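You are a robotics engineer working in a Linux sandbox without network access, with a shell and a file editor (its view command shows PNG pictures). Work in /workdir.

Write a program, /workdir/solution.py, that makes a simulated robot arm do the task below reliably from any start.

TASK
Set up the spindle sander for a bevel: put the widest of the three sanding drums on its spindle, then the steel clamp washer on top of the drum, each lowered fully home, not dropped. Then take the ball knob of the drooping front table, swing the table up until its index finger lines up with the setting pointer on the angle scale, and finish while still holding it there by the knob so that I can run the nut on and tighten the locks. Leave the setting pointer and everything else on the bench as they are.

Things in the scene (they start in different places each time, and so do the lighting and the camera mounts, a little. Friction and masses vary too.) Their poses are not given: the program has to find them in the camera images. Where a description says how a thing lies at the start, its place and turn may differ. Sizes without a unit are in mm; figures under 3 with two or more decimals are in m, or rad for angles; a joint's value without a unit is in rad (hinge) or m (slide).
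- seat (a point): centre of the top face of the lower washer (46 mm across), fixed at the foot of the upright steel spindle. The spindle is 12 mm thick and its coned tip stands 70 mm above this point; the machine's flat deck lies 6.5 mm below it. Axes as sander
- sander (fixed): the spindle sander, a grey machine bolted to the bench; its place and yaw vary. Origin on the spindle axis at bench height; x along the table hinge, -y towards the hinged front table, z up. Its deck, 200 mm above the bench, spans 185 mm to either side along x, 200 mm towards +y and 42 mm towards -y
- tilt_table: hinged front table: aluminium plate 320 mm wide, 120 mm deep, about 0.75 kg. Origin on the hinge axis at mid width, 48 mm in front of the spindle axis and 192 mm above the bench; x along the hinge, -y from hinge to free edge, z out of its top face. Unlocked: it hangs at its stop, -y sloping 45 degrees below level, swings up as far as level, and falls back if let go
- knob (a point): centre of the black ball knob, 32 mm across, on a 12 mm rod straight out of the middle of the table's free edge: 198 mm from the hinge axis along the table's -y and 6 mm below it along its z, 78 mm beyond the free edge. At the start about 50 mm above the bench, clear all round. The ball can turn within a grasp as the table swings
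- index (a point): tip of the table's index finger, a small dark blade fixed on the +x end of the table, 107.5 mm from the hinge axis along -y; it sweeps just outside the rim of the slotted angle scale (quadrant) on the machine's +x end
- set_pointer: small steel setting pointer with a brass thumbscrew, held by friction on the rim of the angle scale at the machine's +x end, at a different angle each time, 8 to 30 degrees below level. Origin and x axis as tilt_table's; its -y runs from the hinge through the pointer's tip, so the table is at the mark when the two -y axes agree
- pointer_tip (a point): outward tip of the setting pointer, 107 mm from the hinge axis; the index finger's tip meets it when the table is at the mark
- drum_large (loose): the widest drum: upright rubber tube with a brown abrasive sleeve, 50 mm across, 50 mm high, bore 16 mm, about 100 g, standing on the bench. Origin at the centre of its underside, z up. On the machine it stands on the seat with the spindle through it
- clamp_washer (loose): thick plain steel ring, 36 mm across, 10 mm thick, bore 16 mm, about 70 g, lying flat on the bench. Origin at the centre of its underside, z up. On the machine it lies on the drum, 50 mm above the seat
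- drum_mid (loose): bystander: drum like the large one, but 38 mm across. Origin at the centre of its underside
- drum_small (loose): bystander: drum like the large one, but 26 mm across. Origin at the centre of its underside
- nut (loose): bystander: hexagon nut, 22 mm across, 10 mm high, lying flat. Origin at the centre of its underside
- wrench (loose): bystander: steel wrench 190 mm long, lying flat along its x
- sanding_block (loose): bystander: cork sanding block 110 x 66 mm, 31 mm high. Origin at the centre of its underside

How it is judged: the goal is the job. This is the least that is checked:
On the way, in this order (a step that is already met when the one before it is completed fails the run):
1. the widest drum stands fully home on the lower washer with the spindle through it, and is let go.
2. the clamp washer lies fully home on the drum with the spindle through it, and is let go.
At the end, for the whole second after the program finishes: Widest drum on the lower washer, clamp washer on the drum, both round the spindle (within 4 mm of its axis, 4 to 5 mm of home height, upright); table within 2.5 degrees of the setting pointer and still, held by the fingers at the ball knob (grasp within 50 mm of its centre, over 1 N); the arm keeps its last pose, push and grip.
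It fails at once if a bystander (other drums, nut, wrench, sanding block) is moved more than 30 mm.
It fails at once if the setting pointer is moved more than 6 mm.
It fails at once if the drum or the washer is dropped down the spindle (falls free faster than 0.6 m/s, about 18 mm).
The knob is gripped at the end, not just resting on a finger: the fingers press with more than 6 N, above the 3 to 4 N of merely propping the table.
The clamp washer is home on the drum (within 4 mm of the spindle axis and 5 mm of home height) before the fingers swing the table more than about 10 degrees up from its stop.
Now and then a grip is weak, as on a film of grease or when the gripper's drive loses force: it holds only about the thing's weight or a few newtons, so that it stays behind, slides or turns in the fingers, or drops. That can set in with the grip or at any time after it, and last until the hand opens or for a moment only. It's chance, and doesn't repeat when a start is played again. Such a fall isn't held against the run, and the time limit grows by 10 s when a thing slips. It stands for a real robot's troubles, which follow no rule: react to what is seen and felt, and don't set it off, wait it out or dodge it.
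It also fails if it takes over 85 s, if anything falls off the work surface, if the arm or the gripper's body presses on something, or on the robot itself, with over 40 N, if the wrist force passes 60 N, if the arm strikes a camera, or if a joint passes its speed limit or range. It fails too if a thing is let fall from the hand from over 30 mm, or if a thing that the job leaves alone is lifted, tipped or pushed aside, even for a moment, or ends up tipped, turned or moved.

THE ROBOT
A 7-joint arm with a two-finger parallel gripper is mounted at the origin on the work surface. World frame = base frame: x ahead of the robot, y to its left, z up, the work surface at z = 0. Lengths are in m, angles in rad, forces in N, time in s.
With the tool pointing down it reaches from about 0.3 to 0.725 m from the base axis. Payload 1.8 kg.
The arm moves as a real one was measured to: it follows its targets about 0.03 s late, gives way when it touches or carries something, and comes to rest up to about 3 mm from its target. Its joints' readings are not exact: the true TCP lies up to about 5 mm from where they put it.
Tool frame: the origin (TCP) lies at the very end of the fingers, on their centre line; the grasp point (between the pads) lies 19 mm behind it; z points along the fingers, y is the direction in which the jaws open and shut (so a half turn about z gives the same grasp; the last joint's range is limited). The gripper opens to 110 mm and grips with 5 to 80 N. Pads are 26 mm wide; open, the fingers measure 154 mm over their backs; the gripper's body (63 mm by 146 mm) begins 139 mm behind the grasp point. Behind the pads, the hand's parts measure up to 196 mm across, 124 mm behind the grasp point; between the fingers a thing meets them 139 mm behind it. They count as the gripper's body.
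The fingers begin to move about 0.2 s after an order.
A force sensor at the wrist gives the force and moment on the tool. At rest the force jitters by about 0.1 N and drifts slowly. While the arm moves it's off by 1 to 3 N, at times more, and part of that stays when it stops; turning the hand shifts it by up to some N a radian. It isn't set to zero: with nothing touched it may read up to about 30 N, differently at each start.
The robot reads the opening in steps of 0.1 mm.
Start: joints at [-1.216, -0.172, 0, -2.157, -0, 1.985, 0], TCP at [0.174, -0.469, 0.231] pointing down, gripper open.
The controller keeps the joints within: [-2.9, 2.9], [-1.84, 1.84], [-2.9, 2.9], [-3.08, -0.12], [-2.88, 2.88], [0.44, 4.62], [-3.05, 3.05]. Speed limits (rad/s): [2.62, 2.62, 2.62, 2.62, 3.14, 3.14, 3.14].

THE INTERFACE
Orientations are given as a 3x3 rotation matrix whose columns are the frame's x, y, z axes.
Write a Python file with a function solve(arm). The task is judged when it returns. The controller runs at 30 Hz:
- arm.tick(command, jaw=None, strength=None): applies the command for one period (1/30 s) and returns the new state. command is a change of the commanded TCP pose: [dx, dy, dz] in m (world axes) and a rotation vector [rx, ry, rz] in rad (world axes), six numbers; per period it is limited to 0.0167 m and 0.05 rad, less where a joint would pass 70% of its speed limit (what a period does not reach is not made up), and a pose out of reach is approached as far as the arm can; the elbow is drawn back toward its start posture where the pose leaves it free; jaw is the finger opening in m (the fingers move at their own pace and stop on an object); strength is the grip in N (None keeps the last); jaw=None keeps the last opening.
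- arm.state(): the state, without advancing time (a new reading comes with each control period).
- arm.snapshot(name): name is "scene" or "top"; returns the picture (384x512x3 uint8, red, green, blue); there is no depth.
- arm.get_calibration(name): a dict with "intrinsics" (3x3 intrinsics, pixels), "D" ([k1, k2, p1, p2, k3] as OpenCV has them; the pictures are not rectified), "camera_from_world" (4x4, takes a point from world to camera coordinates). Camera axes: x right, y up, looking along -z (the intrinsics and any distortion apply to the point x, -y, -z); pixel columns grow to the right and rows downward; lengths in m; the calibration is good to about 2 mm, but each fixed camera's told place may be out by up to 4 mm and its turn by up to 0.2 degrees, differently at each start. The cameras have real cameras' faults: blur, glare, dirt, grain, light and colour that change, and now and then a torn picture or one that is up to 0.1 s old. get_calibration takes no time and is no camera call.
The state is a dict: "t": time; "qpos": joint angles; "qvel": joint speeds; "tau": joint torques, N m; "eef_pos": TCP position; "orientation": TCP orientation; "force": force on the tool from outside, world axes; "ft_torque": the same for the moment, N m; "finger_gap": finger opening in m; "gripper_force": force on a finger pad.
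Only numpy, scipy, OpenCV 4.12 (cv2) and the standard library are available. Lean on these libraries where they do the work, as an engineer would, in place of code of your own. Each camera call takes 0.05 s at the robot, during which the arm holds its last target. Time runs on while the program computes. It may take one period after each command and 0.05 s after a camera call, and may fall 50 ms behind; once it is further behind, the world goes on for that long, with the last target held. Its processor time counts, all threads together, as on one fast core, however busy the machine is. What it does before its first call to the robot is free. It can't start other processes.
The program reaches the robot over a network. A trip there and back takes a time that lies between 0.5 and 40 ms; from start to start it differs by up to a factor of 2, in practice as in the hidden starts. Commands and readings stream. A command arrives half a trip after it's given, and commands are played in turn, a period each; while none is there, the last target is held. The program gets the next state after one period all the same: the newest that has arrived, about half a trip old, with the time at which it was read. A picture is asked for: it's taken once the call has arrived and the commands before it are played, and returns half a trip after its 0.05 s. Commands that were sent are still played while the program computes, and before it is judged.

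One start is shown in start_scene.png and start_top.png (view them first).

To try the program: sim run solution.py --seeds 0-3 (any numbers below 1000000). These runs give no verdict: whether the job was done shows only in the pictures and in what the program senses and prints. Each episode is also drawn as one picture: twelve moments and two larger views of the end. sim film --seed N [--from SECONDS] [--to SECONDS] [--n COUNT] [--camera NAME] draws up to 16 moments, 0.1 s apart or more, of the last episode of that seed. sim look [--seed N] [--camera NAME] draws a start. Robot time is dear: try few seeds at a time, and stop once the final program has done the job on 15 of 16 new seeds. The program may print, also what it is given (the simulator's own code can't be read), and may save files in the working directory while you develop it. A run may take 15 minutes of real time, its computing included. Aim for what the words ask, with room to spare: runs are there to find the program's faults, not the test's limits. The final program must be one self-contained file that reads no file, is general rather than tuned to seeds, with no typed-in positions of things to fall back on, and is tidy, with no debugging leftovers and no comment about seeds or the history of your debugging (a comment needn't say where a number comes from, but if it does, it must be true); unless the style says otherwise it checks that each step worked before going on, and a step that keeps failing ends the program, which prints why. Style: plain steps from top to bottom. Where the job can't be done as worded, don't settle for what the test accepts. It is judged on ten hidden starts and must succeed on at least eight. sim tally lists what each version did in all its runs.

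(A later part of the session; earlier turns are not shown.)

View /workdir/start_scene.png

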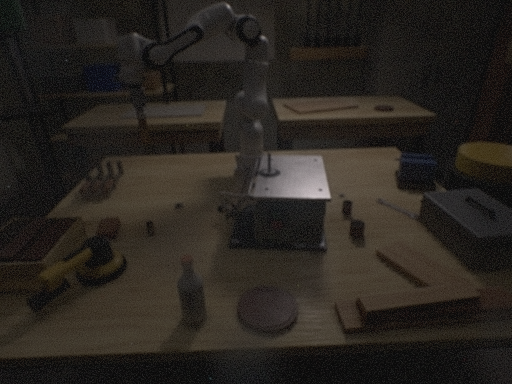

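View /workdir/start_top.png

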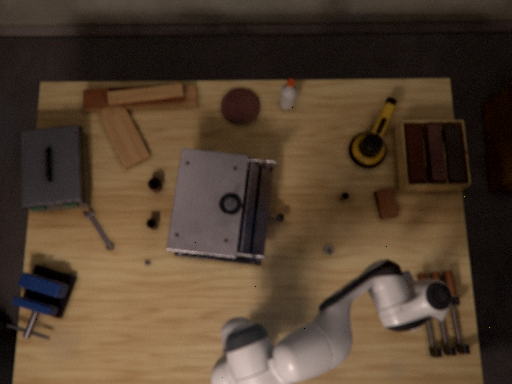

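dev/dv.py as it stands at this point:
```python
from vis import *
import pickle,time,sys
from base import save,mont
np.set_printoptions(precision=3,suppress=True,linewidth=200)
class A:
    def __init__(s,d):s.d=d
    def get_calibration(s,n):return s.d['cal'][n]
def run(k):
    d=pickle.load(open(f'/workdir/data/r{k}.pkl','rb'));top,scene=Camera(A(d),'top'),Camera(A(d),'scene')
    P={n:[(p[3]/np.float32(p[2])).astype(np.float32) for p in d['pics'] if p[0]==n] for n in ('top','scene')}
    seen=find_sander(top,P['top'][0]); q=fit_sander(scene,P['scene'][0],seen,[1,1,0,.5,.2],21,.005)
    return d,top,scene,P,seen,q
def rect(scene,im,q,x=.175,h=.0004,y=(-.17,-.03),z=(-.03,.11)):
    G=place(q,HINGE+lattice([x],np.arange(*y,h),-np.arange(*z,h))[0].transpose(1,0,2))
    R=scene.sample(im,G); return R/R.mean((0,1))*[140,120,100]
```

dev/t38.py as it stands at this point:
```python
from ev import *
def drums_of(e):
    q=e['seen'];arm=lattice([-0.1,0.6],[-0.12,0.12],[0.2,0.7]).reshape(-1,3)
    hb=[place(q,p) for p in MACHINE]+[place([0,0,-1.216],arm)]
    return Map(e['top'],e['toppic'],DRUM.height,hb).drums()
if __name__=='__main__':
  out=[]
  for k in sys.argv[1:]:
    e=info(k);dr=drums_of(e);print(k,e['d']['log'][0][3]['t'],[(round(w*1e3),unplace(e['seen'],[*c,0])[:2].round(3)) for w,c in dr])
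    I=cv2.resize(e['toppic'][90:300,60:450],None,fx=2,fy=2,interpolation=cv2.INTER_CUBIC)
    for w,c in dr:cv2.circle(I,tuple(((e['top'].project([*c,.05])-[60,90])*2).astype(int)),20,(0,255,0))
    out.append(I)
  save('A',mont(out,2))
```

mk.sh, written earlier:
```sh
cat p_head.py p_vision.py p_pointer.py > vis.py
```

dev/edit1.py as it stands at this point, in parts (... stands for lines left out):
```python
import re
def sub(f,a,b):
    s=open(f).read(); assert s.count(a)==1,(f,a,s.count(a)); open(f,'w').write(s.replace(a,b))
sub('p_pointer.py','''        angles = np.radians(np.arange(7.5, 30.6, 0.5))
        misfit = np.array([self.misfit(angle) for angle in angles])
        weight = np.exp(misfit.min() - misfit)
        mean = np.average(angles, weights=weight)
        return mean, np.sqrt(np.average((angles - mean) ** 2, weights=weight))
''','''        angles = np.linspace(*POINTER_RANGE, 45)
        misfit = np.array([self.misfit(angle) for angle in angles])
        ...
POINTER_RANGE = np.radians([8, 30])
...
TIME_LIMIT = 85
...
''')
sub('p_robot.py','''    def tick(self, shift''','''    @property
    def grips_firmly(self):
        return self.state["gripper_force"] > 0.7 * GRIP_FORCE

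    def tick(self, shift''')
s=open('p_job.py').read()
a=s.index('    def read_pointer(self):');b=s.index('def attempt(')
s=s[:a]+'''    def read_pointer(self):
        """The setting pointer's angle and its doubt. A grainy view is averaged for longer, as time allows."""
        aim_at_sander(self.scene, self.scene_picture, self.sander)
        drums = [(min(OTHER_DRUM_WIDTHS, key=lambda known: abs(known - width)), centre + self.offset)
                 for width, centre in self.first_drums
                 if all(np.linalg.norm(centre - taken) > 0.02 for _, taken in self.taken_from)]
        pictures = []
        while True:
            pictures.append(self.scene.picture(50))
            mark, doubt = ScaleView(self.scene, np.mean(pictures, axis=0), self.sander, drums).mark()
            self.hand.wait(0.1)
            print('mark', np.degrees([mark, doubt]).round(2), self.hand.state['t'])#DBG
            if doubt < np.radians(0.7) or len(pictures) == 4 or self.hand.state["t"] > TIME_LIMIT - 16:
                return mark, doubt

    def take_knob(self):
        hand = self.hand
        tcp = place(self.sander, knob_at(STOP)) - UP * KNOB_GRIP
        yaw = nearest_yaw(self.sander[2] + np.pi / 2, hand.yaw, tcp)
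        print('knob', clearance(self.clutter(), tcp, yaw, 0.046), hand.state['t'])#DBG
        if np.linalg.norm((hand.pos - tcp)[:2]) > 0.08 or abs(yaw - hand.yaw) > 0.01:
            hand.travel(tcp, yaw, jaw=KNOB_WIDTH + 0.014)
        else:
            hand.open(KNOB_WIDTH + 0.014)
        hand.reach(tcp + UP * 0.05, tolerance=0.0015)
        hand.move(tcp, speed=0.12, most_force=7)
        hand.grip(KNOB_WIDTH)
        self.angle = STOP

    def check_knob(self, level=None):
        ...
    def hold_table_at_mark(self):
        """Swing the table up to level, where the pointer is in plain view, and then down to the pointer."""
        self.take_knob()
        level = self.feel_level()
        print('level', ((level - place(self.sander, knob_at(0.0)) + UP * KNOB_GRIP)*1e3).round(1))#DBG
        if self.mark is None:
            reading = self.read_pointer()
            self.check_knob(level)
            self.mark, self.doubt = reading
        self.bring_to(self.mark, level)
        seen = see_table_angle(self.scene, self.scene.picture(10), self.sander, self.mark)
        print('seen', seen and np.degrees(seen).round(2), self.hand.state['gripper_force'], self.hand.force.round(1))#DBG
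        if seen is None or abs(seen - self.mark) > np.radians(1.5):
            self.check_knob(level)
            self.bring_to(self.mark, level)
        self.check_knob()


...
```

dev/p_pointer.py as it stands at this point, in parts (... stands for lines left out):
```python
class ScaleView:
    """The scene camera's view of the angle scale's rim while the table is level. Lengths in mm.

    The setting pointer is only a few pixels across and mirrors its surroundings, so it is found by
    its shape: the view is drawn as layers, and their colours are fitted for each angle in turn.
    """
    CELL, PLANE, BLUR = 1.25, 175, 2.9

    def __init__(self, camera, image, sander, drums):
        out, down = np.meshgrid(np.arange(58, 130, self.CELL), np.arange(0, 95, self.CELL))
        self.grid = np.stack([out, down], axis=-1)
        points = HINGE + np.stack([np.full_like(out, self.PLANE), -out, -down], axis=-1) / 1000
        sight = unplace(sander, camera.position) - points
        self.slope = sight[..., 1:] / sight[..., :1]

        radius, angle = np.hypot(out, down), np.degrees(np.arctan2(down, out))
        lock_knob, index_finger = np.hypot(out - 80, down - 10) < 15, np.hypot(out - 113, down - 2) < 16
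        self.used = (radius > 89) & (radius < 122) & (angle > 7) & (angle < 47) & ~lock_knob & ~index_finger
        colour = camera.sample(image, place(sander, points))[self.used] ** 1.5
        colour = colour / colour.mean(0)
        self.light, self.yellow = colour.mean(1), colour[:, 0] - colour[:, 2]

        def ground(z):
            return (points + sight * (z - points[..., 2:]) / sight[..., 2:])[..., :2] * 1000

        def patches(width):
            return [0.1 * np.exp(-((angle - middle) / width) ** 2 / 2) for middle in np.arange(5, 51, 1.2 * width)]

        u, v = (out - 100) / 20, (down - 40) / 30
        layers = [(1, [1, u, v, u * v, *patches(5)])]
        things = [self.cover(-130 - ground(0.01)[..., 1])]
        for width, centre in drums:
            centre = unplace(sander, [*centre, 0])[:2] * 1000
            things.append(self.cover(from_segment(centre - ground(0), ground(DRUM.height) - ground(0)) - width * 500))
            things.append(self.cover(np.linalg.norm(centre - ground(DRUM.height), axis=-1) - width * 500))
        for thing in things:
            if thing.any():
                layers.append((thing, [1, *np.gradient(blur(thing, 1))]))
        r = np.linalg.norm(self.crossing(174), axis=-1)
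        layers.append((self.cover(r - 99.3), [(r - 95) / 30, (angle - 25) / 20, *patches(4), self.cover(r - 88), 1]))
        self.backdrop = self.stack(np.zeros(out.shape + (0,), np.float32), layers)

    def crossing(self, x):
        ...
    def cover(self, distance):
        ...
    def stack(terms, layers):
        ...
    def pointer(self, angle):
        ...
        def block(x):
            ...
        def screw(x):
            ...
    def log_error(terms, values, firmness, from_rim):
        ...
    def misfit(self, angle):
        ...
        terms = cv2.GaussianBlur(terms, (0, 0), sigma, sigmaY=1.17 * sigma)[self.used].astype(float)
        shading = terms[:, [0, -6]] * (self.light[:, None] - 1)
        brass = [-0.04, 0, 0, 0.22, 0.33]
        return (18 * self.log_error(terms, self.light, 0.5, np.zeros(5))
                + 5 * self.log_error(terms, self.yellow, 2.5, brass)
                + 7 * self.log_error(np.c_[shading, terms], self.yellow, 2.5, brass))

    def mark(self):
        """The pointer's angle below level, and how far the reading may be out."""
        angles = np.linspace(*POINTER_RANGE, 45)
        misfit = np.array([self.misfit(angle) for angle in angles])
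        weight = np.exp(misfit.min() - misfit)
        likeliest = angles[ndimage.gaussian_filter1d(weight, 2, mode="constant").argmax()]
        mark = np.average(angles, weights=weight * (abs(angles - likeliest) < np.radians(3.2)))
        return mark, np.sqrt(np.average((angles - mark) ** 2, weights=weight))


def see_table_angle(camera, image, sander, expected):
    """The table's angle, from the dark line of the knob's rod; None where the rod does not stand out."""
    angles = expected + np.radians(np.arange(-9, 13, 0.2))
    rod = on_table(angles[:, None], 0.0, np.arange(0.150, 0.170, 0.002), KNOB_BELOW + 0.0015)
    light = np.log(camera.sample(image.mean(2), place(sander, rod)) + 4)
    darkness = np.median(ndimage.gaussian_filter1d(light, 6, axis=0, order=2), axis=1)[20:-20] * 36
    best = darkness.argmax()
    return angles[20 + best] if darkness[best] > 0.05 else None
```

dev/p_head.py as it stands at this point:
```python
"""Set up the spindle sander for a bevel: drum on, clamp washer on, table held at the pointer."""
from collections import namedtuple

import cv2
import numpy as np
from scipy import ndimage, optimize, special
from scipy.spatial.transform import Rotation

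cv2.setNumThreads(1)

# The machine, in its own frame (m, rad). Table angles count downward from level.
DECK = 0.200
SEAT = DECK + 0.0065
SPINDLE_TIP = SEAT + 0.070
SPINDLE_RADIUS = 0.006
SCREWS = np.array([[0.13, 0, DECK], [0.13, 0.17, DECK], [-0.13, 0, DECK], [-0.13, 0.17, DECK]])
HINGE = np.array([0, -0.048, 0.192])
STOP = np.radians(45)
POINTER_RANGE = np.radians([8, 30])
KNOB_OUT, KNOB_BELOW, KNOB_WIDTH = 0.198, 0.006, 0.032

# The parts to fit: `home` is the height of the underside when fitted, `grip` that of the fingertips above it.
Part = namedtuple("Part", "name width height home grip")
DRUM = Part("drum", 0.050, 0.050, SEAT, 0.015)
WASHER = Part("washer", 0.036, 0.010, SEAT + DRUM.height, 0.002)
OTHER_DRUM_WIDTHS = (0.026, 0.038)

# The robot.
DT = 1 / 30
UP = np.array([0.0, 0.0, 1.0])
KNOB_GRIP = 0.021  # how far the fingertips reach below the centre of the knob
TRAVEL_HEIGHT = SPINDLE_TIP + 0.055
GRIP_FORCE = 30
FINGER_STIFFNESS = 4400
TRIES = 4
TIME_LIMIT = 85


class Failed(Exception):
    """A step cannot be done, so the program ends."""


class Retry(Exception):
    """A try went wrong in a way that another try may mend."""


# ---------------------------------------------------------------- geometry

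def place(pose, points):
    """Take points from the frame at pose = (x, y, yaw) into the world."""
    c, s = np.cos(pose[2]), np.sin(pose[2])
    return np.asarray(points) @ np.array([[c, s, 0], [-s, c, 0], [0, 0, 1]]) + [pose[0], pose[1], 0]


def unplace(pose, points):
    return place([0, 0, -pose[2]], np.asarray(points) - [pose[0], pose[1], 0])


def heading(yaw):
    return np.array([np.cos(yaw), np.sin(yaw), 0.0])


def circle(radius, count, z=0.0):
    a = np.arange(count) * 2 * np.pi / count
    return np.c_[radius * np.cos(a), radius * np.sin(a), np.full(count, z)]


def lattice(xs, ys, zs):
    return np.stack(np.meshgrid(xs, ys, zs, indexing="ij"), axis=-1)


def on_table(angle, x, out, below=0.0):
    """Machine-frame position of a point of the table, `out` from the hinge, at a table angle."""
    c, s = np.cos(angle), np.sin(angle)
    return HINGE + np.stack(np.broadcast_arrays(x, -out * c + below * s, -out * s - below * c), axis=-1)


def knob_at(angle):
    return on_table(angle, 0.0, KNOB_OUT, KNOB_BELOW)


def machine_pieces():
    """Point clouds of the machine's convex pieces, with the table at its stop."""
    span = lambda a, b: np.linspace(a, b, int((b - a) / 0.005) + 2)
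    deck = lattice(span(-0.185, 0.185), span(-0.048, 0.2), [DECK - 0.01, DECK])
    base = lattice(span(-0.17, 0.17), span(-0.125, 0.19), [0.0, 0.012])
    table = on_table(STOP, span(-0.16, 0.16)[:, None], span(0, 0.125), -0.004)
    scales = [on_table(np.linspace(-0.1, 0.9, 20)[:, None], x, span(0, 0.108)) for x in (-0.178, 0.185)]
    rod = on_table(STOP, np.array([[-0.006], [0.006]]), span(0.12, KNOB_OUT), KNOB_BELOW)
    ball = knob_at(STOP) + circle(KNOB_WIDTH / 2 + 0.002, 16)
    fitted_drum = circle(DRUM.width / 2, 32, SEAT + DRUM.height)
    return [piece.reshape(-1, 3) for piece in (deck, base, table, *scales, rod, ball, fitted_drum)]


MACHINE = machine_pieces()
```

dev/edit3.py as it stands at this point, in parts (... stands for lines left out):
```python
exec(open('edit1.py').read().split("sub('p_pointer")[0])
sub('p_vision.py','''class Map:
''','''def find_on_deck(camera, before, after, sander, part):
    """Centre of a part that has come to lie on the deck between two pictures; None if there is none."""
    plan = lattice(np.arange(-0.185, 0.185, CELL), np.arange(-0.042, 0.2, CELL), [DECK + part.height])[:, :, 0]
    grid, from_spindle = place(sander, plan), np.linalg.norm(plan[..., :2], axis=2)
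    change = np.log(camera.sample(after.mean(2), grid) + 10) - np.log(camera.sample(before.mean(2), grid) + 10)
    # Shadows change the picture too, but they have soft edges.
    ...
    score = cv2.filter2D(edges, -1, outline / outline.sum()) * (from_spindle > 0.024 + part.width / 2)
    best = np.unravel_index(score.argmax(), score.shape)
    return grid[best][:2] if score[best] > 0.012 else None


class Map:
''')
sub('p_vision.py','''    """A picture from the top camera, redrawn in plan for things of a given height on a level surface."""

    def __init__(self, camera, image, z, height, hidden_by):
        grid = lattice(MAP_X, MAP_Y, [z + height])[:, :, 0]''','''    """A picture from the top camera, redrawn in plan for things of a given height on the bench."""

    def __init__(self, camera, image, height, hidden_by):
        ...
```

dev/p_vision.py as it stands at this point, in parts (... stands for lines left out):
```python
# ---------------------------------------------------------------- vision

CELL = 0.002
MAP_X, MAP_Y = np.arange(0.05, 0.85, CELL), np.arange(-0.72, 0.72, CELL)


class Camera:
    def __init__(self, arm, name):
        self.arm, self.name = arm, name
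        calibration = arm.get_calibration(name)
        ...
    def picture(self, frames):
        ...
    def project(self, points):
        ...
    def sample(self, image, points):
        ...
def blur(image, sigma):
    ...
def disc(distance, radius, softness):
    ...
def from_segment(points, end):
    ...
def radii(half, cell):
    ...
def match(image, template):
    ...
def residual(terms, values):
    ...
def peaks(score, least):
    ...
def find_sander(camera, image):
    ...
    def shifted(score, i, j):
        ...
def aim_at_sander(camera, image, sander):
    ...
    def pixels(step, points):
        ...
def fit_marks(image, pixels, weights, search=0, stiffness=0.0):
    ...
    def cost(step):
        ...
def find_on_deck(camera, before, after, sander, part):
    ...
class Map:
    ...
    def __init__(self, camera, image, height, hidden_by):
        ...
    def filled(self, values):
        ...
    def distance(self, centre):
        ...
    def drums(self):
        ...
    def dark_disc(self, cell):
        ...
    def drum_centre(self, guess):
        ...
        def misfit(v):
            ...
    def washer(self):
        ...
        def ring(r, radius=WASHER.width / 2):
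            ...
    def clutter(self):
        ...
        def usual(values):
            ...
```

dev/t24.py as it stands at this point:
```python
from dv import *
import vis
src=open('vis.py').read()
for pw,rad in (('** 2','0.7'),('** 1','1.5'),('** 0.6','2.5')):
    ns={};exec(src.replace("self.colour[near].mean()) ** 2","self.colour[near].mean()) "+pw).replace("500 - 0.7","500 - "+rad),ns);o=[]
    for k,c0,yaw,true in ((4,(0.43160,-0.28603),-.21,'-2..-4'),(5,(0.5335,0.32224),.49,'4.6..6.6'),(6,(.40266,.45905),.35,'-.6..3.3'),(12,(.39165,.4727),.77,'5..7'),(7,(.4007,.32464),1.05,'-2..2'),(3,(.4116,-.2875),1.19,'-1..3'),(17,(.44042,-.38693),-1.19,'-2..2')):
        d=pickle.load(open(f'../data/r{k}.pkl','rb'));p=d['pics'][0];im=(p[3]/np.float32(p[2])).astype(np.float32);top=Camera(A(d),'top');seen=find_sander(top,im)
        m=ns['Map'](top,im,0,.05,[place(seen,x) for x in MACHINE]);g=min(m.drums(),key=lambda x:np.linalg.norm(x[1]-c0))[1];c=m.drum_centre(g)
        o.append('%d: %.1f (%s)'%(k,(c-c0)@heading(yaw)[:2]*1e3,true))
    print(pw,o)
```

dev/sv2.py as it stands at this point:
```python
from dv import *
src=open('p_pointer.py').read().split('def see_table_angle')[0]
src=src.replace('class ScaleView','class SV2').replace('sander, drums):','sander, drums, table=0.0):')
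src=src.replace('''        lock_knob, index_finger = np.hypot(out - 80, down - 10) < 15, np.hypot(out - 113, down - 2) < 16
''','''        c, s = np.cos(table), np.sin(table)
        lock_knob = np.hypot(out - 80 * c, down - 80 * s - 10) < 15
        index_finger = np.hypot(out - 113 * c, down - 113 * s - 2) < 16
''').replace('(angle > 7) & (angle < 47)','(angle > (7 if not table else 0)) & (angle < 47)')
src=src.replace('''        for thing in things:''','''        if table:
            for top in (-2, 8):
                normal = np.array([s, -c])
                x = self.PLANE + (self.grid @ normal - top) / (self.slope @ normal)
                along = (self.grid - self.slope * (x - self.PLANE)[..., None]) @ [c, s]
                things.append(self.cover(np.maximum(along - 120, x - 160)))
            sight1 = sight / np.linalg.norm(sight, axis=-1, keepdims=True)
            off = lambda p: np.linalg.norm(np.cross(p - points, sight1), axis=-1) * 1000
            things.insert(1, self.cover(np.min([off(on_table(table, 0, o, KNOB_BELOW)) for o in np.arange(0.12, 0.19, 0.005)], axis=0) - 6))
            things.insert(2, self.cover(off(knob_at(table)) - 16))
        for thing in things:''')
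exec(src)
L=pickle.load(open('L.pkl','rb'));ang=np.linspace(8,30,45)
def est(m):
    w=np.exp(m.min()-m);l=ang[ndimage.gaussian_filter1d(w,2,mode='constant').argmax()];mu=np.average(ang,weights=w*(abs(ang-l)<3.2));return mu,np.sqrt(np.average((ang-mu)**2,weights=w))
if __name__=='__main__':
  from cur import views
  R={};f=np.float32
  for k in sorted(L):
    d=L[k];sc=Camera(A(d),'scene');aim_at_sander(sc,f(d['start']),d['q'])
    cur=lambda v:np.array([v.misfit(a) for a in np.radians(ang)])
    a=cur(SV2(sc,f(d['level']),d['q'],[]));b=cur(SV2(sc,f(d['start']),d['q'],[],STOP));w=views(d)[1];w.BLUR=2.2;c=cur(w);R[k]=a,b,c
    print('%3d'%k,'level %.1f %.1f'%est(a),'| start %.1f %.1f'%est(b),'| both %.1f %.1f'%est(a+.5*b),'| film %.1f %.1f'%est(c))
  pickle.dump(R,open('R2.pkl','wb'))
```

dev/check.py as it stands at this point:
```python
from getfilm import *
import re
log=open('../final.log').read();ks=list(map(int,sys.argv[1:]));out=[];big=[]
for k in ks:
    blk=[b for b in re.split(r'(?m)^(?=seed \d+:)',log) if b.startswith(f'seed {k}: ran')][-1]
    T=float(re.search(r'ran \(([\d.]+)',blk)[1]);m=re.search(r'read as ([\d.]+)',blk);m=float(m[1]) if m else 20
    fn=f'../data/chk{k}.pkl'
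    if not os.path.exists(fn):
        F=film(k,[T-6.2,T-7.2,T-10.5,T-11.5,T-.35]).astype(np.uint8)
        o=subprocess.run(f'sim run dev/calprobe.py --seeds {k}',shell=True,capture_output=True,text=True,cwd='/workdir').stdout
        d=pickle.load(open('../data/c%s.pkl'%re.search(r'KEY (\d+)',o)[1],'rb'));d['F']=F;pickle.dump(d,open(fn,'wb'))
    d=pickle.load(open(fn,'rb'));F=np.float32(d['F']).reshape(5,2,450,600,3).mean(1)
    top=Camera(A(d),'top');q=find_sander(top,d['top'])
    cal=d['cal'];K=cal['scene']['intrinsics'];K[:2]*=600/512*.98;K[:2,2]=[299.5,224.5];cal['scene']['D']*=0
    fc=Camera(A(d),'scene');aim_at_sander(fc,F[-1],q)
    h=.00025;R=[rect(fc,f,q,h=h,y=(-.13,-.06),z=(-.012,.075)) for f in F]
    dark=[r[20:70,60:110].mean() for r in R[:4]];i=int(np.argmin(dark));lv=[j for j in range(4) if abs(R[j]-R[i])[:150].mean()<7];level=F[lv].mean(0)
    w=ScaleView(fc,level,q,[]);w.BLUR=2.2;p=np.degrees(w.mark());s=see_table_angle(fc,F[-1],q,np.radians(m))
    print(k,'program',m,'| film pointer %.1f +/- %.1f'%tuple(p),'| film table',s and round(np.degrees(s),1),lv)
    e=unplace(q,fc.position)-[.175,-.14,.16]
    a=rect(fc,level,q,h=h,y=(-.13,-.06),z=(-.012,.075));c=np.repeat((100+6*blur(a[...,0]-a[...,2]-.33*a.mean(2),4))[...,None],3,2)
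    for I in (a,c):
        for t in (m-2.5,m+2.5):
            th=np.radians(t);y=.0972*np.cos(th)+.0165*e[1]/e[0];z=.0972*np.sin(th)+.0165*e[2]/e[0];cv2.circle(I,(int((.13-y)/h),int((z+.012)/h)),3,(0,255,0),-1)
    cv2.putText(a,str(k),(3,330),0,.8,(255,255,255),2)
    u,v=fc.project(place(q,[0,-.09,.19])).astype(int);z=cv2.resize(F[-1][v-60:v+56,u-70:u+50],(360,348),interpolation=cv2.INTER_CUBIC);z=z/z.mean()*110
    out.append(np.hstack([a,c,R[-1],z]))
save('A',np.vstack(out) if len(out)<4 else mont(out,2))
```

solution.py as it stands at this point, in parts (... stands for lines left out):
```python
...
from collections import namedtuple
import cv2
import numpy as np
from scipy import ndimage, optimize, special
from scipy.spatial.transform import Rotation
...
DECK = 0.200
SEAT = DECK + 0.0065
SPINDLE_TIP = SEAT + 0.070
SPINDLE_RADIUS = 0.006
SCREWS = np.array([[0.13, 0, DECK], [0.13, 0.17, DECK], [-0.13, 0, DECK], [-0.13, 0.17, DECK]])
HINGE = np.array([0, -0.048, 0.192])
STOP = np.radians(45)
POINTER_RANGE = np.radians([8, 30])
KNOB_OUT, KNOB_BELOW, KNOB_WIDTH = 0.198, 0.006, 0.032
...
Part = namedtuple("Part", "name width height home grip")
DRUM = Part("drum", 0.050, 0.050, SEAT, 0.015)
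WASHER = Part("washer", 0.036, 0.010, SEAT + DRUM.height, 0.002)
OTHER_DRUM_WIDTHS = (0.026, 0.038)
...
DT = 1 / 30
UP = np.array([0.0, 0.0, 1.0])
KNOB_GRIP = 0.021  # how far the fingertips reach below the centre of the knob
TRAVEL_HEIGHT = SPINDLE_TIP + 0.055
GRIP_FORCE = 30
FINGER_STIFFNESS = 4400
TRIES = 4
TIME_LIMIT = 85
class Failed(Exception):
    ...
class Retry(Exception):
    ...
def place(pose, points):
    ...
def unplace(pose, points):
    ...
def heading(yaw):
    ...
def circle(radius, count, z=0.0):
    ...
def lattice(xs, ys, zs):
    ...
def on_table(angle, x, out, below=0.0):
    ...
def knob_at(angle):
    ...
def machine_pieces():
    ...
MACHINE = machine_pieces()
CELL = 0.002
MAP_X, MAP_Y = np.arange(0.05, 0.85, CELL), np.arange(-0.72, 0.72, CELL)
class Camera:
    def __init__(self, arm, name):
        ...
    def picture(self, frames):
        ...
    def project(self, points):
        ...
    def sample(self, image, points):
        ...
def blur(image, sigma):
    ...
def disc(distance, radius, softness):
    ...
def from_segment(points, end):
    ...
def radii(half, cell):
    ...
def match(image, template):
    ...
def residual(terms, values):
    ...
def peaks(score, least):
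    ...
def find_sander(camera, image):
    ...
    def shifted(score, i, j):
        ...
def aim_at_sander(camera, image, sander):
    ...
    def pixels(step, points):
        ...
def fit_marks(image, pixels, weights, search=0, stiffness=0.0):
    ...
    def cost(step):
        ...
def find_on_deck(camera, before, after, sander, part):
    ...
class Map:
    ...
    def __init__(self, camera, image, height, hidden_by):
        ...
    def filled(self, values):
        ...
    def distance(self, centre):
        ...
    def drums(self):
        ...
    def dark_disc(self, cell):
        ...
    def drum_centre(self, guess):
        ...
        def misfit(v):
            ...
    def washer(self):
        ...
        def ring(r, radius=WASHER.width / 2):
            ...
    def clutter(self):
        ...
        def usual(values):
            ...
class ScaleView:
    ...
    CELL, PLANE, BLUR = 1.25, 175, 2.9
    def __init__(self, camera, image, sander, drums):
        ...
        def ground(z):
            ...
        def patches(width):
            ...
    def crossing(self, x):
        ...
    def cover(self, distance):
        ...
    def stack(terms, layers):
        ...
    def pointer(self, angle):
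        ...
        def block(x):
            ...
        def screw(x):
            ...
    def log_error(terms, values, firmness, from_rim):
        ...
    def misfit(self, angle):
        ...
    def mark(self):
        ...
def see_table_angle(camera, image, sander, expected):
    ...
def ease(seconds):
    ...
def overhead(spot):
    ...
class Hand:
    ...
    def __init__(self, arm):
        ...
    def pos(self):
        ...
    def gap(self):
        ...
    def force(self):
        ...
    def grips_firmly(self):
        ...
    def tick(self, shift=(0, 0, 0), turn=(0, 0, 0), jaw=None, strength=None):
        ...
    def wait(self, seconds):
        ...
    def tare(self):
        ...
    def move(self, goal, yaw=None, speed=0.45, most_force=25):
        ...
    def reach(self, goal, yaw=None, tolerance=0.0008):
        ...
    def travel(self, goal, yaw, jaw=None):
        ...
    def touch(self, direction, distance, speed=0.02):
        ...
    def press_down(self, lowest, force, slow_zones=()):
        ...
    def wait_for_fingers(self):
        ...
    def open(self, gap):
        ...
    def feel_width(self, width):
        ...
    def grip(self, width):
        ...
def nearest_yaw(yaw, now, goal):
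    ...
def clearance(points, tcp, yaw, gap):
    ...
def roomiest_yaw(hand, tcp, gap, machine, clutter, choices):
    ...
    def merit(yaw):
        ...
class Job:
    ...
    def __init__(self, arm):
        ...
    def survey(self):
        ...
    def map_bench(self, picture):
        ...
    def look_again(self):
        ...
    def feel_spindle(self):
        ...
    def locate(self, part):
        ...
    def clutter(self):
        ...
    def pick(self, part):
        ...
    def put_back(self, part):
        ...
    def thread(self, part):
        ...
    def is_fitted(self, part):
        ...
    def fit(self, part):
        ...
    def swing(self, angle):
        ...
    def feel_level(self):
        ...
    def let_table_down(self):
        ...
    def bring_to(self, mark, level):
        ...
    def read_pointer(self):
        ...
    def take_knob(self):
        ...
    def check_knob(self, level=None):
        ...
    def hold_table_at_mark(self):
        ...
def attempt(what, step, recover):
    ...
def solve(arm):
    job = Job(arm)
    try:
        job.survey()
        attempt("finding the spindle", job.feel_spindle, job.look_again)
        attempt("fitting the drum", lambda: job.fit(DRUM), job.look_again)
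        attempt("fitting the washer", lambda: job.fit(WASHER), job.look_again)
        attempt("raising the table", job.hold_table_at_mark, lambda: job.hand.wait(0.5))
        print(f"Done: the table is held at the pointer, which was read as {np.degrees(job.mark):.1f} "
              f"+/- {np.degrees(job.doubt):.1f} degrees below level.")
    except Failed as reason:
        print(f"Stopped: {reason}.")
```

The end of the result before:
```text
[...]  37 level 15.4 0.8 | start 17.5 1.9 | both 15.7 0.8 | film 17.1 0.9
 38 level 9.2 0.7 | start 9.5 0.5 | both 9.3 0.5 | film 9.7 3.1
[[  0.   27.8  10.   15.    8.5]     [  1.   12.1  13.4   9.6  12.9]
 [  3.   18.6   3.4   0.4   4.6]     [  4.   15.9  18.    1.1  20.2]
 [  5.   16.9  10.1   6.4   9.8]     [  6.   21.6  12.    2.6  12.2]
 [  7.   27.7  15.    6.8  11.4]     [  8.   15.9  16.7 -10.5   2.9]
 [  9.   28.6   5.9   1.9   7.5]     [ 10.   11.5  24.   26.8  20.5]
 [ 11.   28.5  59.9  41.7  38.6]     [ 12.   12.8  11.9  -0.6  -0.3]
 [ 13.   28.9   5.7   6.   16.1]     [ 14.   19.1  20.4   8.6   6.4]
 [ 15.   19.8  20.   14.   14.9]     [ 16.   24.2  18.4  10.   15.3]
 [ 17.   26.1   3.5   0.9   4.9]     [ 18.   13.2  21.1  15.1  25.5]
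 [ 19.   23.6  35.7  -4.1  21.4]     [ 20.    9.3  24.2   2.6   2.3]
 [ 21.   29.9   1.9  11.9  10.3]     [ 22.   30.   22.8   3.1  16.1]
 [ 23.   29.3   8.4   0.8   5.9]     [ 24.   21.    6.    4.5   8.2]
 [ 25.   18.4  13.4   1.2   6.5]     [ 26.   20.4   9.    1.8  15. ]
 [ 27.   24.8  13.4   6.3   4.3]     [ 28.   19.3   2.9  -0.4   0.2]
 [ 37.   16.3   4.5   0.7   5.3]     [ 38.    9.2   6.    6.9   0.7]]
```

```bash
cd /workdir/dev; cp p_pointer.py p_pointer_v1.py; cat > edit7.py <<'E'
exec(open('edit1.py').read().split("sub('p_pointer")[0])
f='p_pointer.py'
sub(f,'''"""The scene camera's view of the angle scale's rim while the table is level. Lengths in mm.''','''"""The scene camera's view of the angle scale's rim, with the table at a given angle. Lengths in mm.''')
sub(f,'sander, drums):','sander, table, drums):')
sub(f,'''        lock_knob, index_finger = np.hypot(out - 80, down - 10) < 15, np.hypot(out - 113, down - 2) < 16
        self.used = (radius > 89) & (radius < 122) & (angle > 7) & (angle < 47) & ~lock_knob & ~index_finger
''','''        along = np.array([np.cos(table), np.sin(table)])
        lock_knob = np.linalg.norm(self.grid - 80 * along - [0, 10], axis=-1) < 15
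        index_finger = np.linalg.norm(self.grid - 113 * along - [0, 2], axis=-1) < 16
        self.used = ((radius > 89) & (radius < 122) & (angle > (0 if table else 7)) & (angle < 47)
                     & ~lock_knob & ~index_finger)
''')
sub(f,'''        def patches(width):''','''        def off_sight(point):
            return np.linalg.norm(np.cross(point - points, sight), axis=-1) / np.linalg.norm(sight, axis=-1) * 1000

        def plate(height):
            normal = np.array([along[1], -along[0]])
            x = self.PLANE + (self.grid @ normal - height) / (self.slope @ normal)
            return np.maximum(self.crossing(x[..., None]) @ along - 120, x - 160)

        def patches(width):''')
sub(f,'''        for thing in things:''','''        if table:
            rod = np.min([off_sight(p) for p in on_table(table, 0, np.arange(0.12, 0.19, 0.005), KNOB_BELOW)], axis=0)
            things += map(self.cover, (rod - 6, off_sight(knob_at(table)) - KNOB_WIDTH * 500, plate(-2), plate(8)))
        for thing in things:''')
s=open(f).read();a=s.index('    def mark(self):');b=s.index('def see_table_angle')
s=s[:a]+'''    def misfits(self):
        return np.array([self.misfit(angle) for angle in POINTER_ANGLES])


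def likeliest_mark(misfits):
    """The pointer's angle below level, and how far the reading may be out."""
    weight = np.exp(misfits.min() - misfits)
    peak = POINTER_ANGLES[ndimage.gaussian_filter1d(weight, 2, mode="constant").argmax()]
    mark = np.average(POINTER_ANGLES, weights=weight * (abs(POINTER_ANGLES - peak) < np.radians(3.2)))
    return mark, np.sqrt(np.average((POINTER_ANGLES - mark) ** 2, weights=weight))


'''+s[b:];open(f,'w').write(s)
sub('p_head.py','POINTER_RANGE = np.radians([8, 30])','POINTER_ANGLES = np.radians(np.linspace(8, 30, 45))')
sub('p_head.py','TIME_LIMIT = 85\n','')
sub('p_head.py','OTHER_DRUM_WIDTHS = (0.026, 0.038)','DRUM_WIDTHS = (0.026, 0.038, DRUM.width)')
sub('p_vision.py','np.arange(-0.72, 0.72, CELL)','np.arange(-0.64, 0.64, CELL)')
s=open('p_job.py').read();a=s.index('    def read_pointer');b=s.index('    def take_knob')
s=s[:a]+'''    def read_pointer(self):
        """The setting pointer's angle and its doubt: from a view with the table level, helped by the first view."""
        picture = self.scene.picture(60)
        aim_at_sander(self.scene, self.scene_picture, self.sander)
        # Drums may stand behind the pointer. A dark disc right by the knob is only the knob's shadow.
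        knob = place(self.sander_seen, knob_at(STOP))[:2]
        drums = [(min(DRUM_WIDTHS, key=lambda known: abs(known - width)), centre + self.offset)
                 for width, centre in self.first_drums if np.linalg.norm(centre - knob) > 0.09]
        still_there = [(width, centre) for width, centre in drums if width < DRUM.width]
        level = ScaleView(self.scene, picture, self.sander, 0.0, still_there)
        drooping = ScaleView(self.scene, self.scene_picture, self.sander, STOP, drums)
        return likeliest_mark(level.misfits() + 0.5 * drooping.misfits())

'''+s[b:];open('p_job.py','w').write(s)
sub('p_job.py','''            self.mark, self.doubt = reading
''','''            self.mark, self.doubt = reading
            print('mark', np.degrees(reading).round(2), self.hand.state['t'])#DBG
''')
E
python3 edit7.py; sh mk.sh; cat > t39.py <<'E'
from dv import *
L=pickle.load(open('L.pkl','rb'));R=pickle.load(open('R2.pkl','rb'));f=np.float32
for k in sorted(L):
    d=L[k];sc=Camera(A(d),'scene');aim_at_sander(sc,f(d['start']),d['q']);top=Camera(A(d),'top')
    p=pickle.load(open(f'../data/r{k}.pkl','rb'))['pics'][0];im=f(p[3]/f(p[2]));seen=find_sander(top,im)
    if p[0]!='top':print(k,'skip');continue
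    arm=lattice([-0.1,0.6],[-0.12,0.12],[0.2,0.7]).reshape(-1,3);hb=[place(seen,p) for p in MACHINE]+[place([0,0,-1.216],arm)]
    first=Map(top,im,DRUM.height,hb).drums();knob=place(seen,knob_at(STOP))[:2];off=(d['q']-seen)[:2]
    dr=[(min(DRUM_WIDTHS,key=lambda n:abs(n-w)),c+off) for w,c in first if np.linalg.norm(c-knob)>.09]
    t=time.time();v=ScaleView(sc,f(d['level']),d['q'],0.,[x for x in dr if x[0]<.05]);w=ScaleView(sc,f(d['start']),d['q'],STOP,dr);a,b=v.misfits(),w.misfits()
    e=lambda m:tuple(np.degrees(likeliest_mark(m)))
    print('%3d'%k,'level %.1f %.1f'%e(a),'| start %.1f %.1f'%e(b),'| both %.1f %.1f'%e(a+.5*b),'| film %.1f %.1f'%e(R[k][2]),v.backdrop.shape[2],w.backdrop.shape[2],[round(x[0]*1e3) for x in first[:3]],sorted(round(np.linalg.norm(c-knob)*1e3) for _,c in first)[:2],'%.2f'%(time.time()-t))
E
OMP_NUM_THREADS=1 python3 t39.py
```

```text
  0 level 28.0 0.5 | start 27.8 0.4 | both 27.9 0.4 | film 27.6 0.6 26 38 [47, 35, 33] [248, 341] 0.51
  1 level 12.2 0.3 | start 12.0 0.4 | both 12.1 0.3 | film 12.0 0.4 29 41 [51, 39, 21] [196, 611] 0.51
  3 level 18.0 1.1 | start 20.7 2.2 | both 18.2 0.9 | film 19.0 0.8 29 41 [44, 34, 24] [78, 167] 0.47
  4 level 15.7 0.4 | start 15.0 2.4 | both 15.7 0.4 | film 15.9 0.3 29 41 [54, 36, 33] [254, 435] 0.52
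  5 level 17.1 0.5 | start 16.8 0.5 | both 17.0 0.4 | film 16.7 0.5 29 41 [54, 35, 32] [173, 191] 0.50
  6 level 21.7 0.6 | start 20.6 1.0 | both 21.5 0.4 | film 21.6 0.4 29 41 [49, 36, 24] [194, 585] 0.55
  7 level 27.4 0.5 | start 27.7 0.7 | both 27.5 0.4 | film 27.9 0.3 29 41 [49, 38, 34] [194, 230] 0.40
  8 level 15.8 0.4 | start 8.8 0.3 | both 15.5 0.5 | film 16.9 0.9 29 41 [49, 38, 26] [202, 507] 0.55
  9 level 28.8 0.7 | start 27.9 1.2 | both 28.7 0.6 | film 28.5 0.5 29 41 [45, 34, 22] [125, 638] 0.48
 10 level 11.5 0.2 | start 10.8 0.3 | both 11.3 0.3 | film 11.5 0.3 26 38 [49, 35, 22] [215, 265] 0.46
 11 level 28.5 0.0 | start 28.5 0.1 | both 28.5 0.0 | film 28.0 0.1 26 44 [50, 35, 24] [100, 562] 0.49
 12 level 12.7 0.3 | start 15.4 1.2 | both 12.8 0.4 | film 13.4 3.5 29 41 [48, 32, 32] [39, 313] 0.50
 13 level 27.9 0.6 | start 28.3 0.8 | both 28.0 0.5 | film 29.2 0.4 29 41 [48, 34, 22] [231, 496] 0.38
 14 level 19.0 0.3 | start 18.7 0.5 | both 18.9 0.3 | film 19.5 0.5 29 38 [43, 33, 28] [295, 398] 0.49
 15 level 20.0 0.3 | start 19.6 0.4 | both 19.9 0.2 | film 19.6 0.4 29 38 [45, 34, 32] [35, 284] 0.50
 16 level 24.1 0.4 | start 24.4 0.5 | both 24.2 0.3 | film 24.3 0.4 29 41 [47, 32, 32] [30, 243] 0.43
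 17 level 26.2 0.9 | start 24.9 1.5 | both 26.1 0.8 | film 26.0 0.8 29 41 [48, 36, 35] [215, 226] 0.39
 18 level 13.1 0.3 | start 13.0 0.4 | both 13.0 0.3 | film 13.3 0.3 29 41 [48, 32, 23] [128, 174] 0.65
 19 level 23.7 0.3 | start 20.7 0.4 | both 23.7 0.2 | film 23.4 0.4 26 38 [46, 34, 24] [291, 485] 0.48
 20 level 9.2 0.4 | start 8.1 7.9 | both 8.8 0.5 | film 10.8 0.8 29 41 [45, 34, 23] [283, 315] 0.49
 21 level 28.6 3.2 | start 29.9 0.2 | both 29.7 0.5 | film 29.8 0.3 26 38 [49, 41, 23] [135, 199] 0.51
 22 level 30.0 0.1 | start 29.6 7.6 | both 30.0 0.1 | film 30.0 0.1 29 41 [46, 34, 33] [151, 162] 0.60
 23 level 29.1 0.5 | start 28.7 3.2 | both 29.2 0.5 | film 29.3 0.6 29 41 [45, 35, 33] [44, 224] 0.53
 24 level 19.9 0.7 | start 21.7 0.9 | both 20.2 0.6 | film 21.6 0.5 29 41 [46, 34, 26] [177, 607] 0.52
 25 level 18.3 0.4 | start 16.8 1.4 | both 18.3 0.4 | film 18.6 0.8 26 38 [43, 35, 27] [48, 290] 0.49
 26 level 21.2 0.5 | start 21.3 1.1 | both 21.2 0.5 | film 19.9 0.4 29 41 [49, 36, 24] [111, 611] 0.65
 27 level 24.7 0.4 | start 23.2 0.4 | both 24.2 0.4 | film 25.5 0.9 26 38 [47, 36, 32] [48, 262] 0.51
 28 level 19.2 1.7 | start 22.1 1.9 | both 19.2 1.3 | film 20.9 4.1 29 41 [46, 41, 27] [108, 631] 0.43
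 37 level 15.4 0.8 | start 17.5 1.9 | both 15.7 0.8 | film 17.1 0.9 29 41 [51, 36, 24] [185, 250] 0.40
 38 level 9.2 0.7 | start 9.5 0.5 | both 9.3 0.5 | film 9.7 3.1 29 41 [44, 36, 30] [52, 191] 0.49
```

```bash
cd /workdir/dev; OMP_NUM_THREADS=1 python3 t38.py 3 12
```

View /tmp/A.png

```text
3 2.075 [(44, array([-0.077, -0.191])), (34, array([-0.039,  0.46 ])), (24, array([ 0.034, -0.347]))]
12 2.15 [(48, array([-0.195,  0.341])), (32, array([ 0.093, -0.514])), (32, array([-0.018, -0.149])), (21, array([ 0.006, -0.497]))]
```

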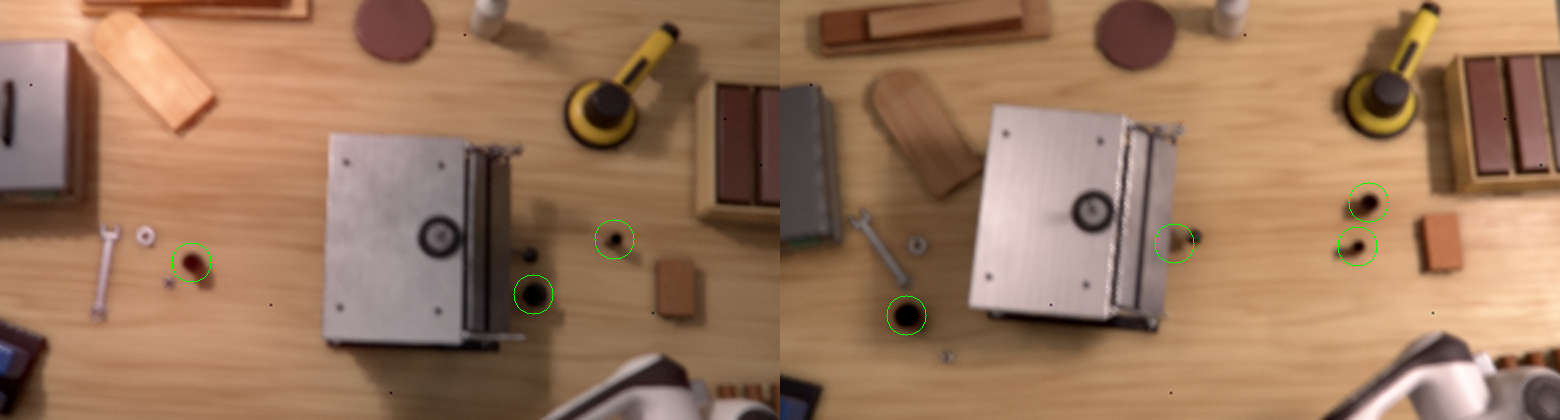

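```bash
cd /workdir/dev; cat > edit8.py <<'E'
exec(open('edit1.py').read().split("sub('p_pointer")[0])
sub('p_job.py','np.linalg.norm(centre - knob) > 0.09]','np.linalg.norm(centre - knob) > 0.065]')
sub('p_job.py','''        still_there = [(width, centre) for width, centre in drums if width < DRUM.width]
''','''        still_there = [(width, centre) for width, centre in drums
                       if all(np.linalg.norm(centre - self.offset - taken) > 0.02 for _, taken in self.taken_from)]
''')
sub('p_job.py','''              f"+/- {np.degrees(job.doubt):.1f} degrees below level.")
''','''              f"+/- {np.degrees(job.doubt):.1f} degrees below level.")
        if job.doubt > np.radians(1.5):
            print("The pointer was hard to see: check the index finger against it before tightening the locks.")
''')
E
python3 edit8.py; sh mk.sh; cd ..; cat dev/p_head.py dev/p_vision.py dev/p_pointer.py dev/p_robot.py dev/p_job.py | grep -v "#DBG" > solution.py; python3 -m pyflakes solution.py;  awk 'length>120' solution.py; sed -n '/^class ScaleView/,/def cover/p' solution.py
sed -i 's/w=ScaleView(fc,level,q,\[\]);w.BLUR=2.2;p=np.degrees(w.mark())/w=ScaleView(fc,level,q,0.,[]);w.BLUR=2.2;p=np.degrees(likeliest_mark(w.misfits()))/; s/\[T-6.2,T-7.2,T-10.5,T-11.5,T-.35\]/[T-6.0,T-7.0,T-10.0,T-11.0,T-.35]/' dev/check.py
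md5sum solution.py; sim run solution.py --seeds 39-44 | tee -a final.log | grep -v -e drawn -e printed; cd dev; OMP_NUM_THREADS=1 python3 check.py 39 40 41 42 43 44
```

View /tmp/A.png

```text
class ScaleView:
    """The scene camera's view of the angle scale's rim, with the table at a given angle. Lengths in mm.

    The setting pointer is only a few pixels across and mirrors its surroundings, so it is found by
    its shape: the view is drawn as layers, and their colours are fitted for each angle in turn.
    """
    CELL, PLANE, BLUR = 1.25, 175, 2.9

    def __init__(self, camera, image, sander, table, drums):
        out, down = np.meshgrid(np.arange(58, 130, self.CELL), np.arange(0, 95, self.CELL))
        self.grid = np.stack([out, down], axis=-1)
        points = HINGE + np.stack([np.full_like(out, self.PLANE), -out, -down], axis=-1) / 1000
        sight = unplace(sander, camera.position) - points
        self.slope = sight[..., 1:] / sight[..., :1]

        radius, angle = np.hypot(out, down), np.degrees(np.arctan2(down, out))
        along = np.array([np.cos(table), np.sin(table)])
        lock_knob = np.linalg.norm(self.grid - 80 * along - [0, 10], axis=-1) < 15
        index_finger = np.linalg.norm(self.grid - 113 * along - [0, 2], axis=-1) < 16
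        self.used = ((radius > 89) & (radius < 122) & (angle > (0 if table else 7)) & (angle < 47)
                     & ~lock_knob & ~index_finger)
        colour = camera.sample(image, place(sander, points))[self.used] ** 1.5
        colour = colour / colour.mean(0)
        self.light, self.yellow = colour.mean(1), colour[:, 0] - colour[:, 2]

        def ground(z):
            return (points + sight * (z - points[..., 2:]) / sight[..., 2:])[..., :2] * 1000

        def off_sight(point):
            return np.linalg.norm(np.cross(point - points, sight), axis=-1) / np.linalg.norm(sight, axis=-1) * 1000

        def plate(height):
            normal = np.array([along[1], -along[0]])
            x = self.PLANE + (self.grid @ normal - height) / (self.slope @ normal)
            return np.maximum(self.crossing(x[..., None]) @ along - 120, x - 160)

        def patches(width):
            return [0.1 * np.exp(-((angle - middle) / width) ** 2 / 2) for middle in np.arange(5, 51, 1.2 * width)]

        u, v = (out - 100) / 20, (down - 40) / 30
        layers = [(1, [1, u, v, u * v, *patches(5)])]
        things = [self.cover(-130 - ground(0.01)[..., 1])]
        for width, centre in drums:
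            centre = unplace(sander, [*centre, 0])[:2] * 1000
            things.append(self.cover(from_segment(centre - ground(0), ground(DRUM.height) - ground(0)) - width * 500))
            things.append(self.cover(np.linalg.norm(centre - ground(DRUM.height), axis=-1) - width * 500))
        if table:
            rod = np.min([off_sight(p) for p in on_table(table, 0, np.arange(0.12, 0.19, 0.005), KNOB_BELOW)], axis=0)
            things += map(self.cover, (rod - 6, off_sight(knob_at(table)) - KNOB_WIDTH * 500, plate(-2), plate(8)))
        for thing in things:
            if thing.any():
                layers.append((thing, [1, *np.gradient(blur(thing, 1))]))
        r = np.linalg.norm(self.crossing(174), axis=-1)
        layers.append((self.cover(r - 99.3), [(r - 95) / 30, (angle - 25) / 20, *patches(4), self.cover(r - 88), 1]))
        self.backdrop = self.stack(np.zeros(out.shape + (0,), np.float32), layers)

    def crossing(self, x):
        """Where each line of sight crosses the plane at x, as (out, down) from the hinge."""
        return self.grid - self.slope * (x - self.PLANE)

    def cover(self, distance):
586c7c69630da1cb3b01226022b7c047  solution.py
seed 39: ran (61.5 s, 0.82 s of it while the program computed)
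  peaks (forces smoothed over 0.04 s; joint_speed as a share of its limit): {'wrist_N': 8.37, 'joint_speed': 0.4}
    The grip did not tighten.
    Done: the table is held at the pointer, which was read as 25.6 +/- 0.7 degrees below level.
seed 40: ran (59.21 s, 0.78 s of it while the program computed)
  peaks (forces smoothed over 0.04 s; joint_speed as a share of its limit): {'wrist_N': 7.36, 'joint_speed': 0.54}
    Done: the table is held at the pointer, which was read as 28.8 +/- 0.3 degrees below level.
seed 41: ran (61.22 s, 1.09 s of it while the program computed)
  peaks (forces smoothed over 0.04 s; joint_speed as a share of its limit): {'wrist_N': 7.86, 'joint_speed': 0.37}
    Done: the table is held at the pointer, which was read as 15.4 +/- 0.3 degrees below level.
seed 42: ran (59.65 s, 0.83 s of it while the program computed)
  peaks (forces smoothed over 0.04 s; joint_speed as a share of its limit): {'wrist_N': 7.77, 'joint_speed': 0.41}
    Done: the table is held at the pointer, which was read as 28.6 +/- 0.5 degrees below level.
seed 43: ran (57.97 s, 0.78 s of it while the program computed)
  peaks (forces smoothed over 0.04 s; joint_speed as a share of its limit): {'wrist_N': 7.38, 'joint_speed': 0.48}
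    Done: the table is held at the pointer, which was read as 12.4 +/- 1.5 degrees below level.
seed 44: ran (64.23 s, 0.63 s of it while the program computed)
  peaks (forces smoothed over 0.04 s; joint_speed as a share of its limit): {'wrist_N': 6.97, 'joint_speed': 0.6}
    Done: the table is held at the pointer, which was read as 28.8 +/- 0.8 degrees below level.
6 run
39 program 25.6 | film pointer 27.5 +/- 2.1 | film table 24.4 [1, 2]
40 program 28.8 | film pointer 27.5 +/- 0.4 | film table 33.0 [3]
41 program 15.4 | film pointer 15.2 +/- 1.0 | film table 17.0 [2, 3]
42 program 28.6 | film pointer 22.4 +/- 3.9 | film table 29.2 [0]
43 program 12.4 | film pointer 13.2 +/- 0.5 | film table 13.0 [0, 1]
44 program 28.8 | film pointer 26.7 +/- 0.5 | film table 28.8 [3]
```

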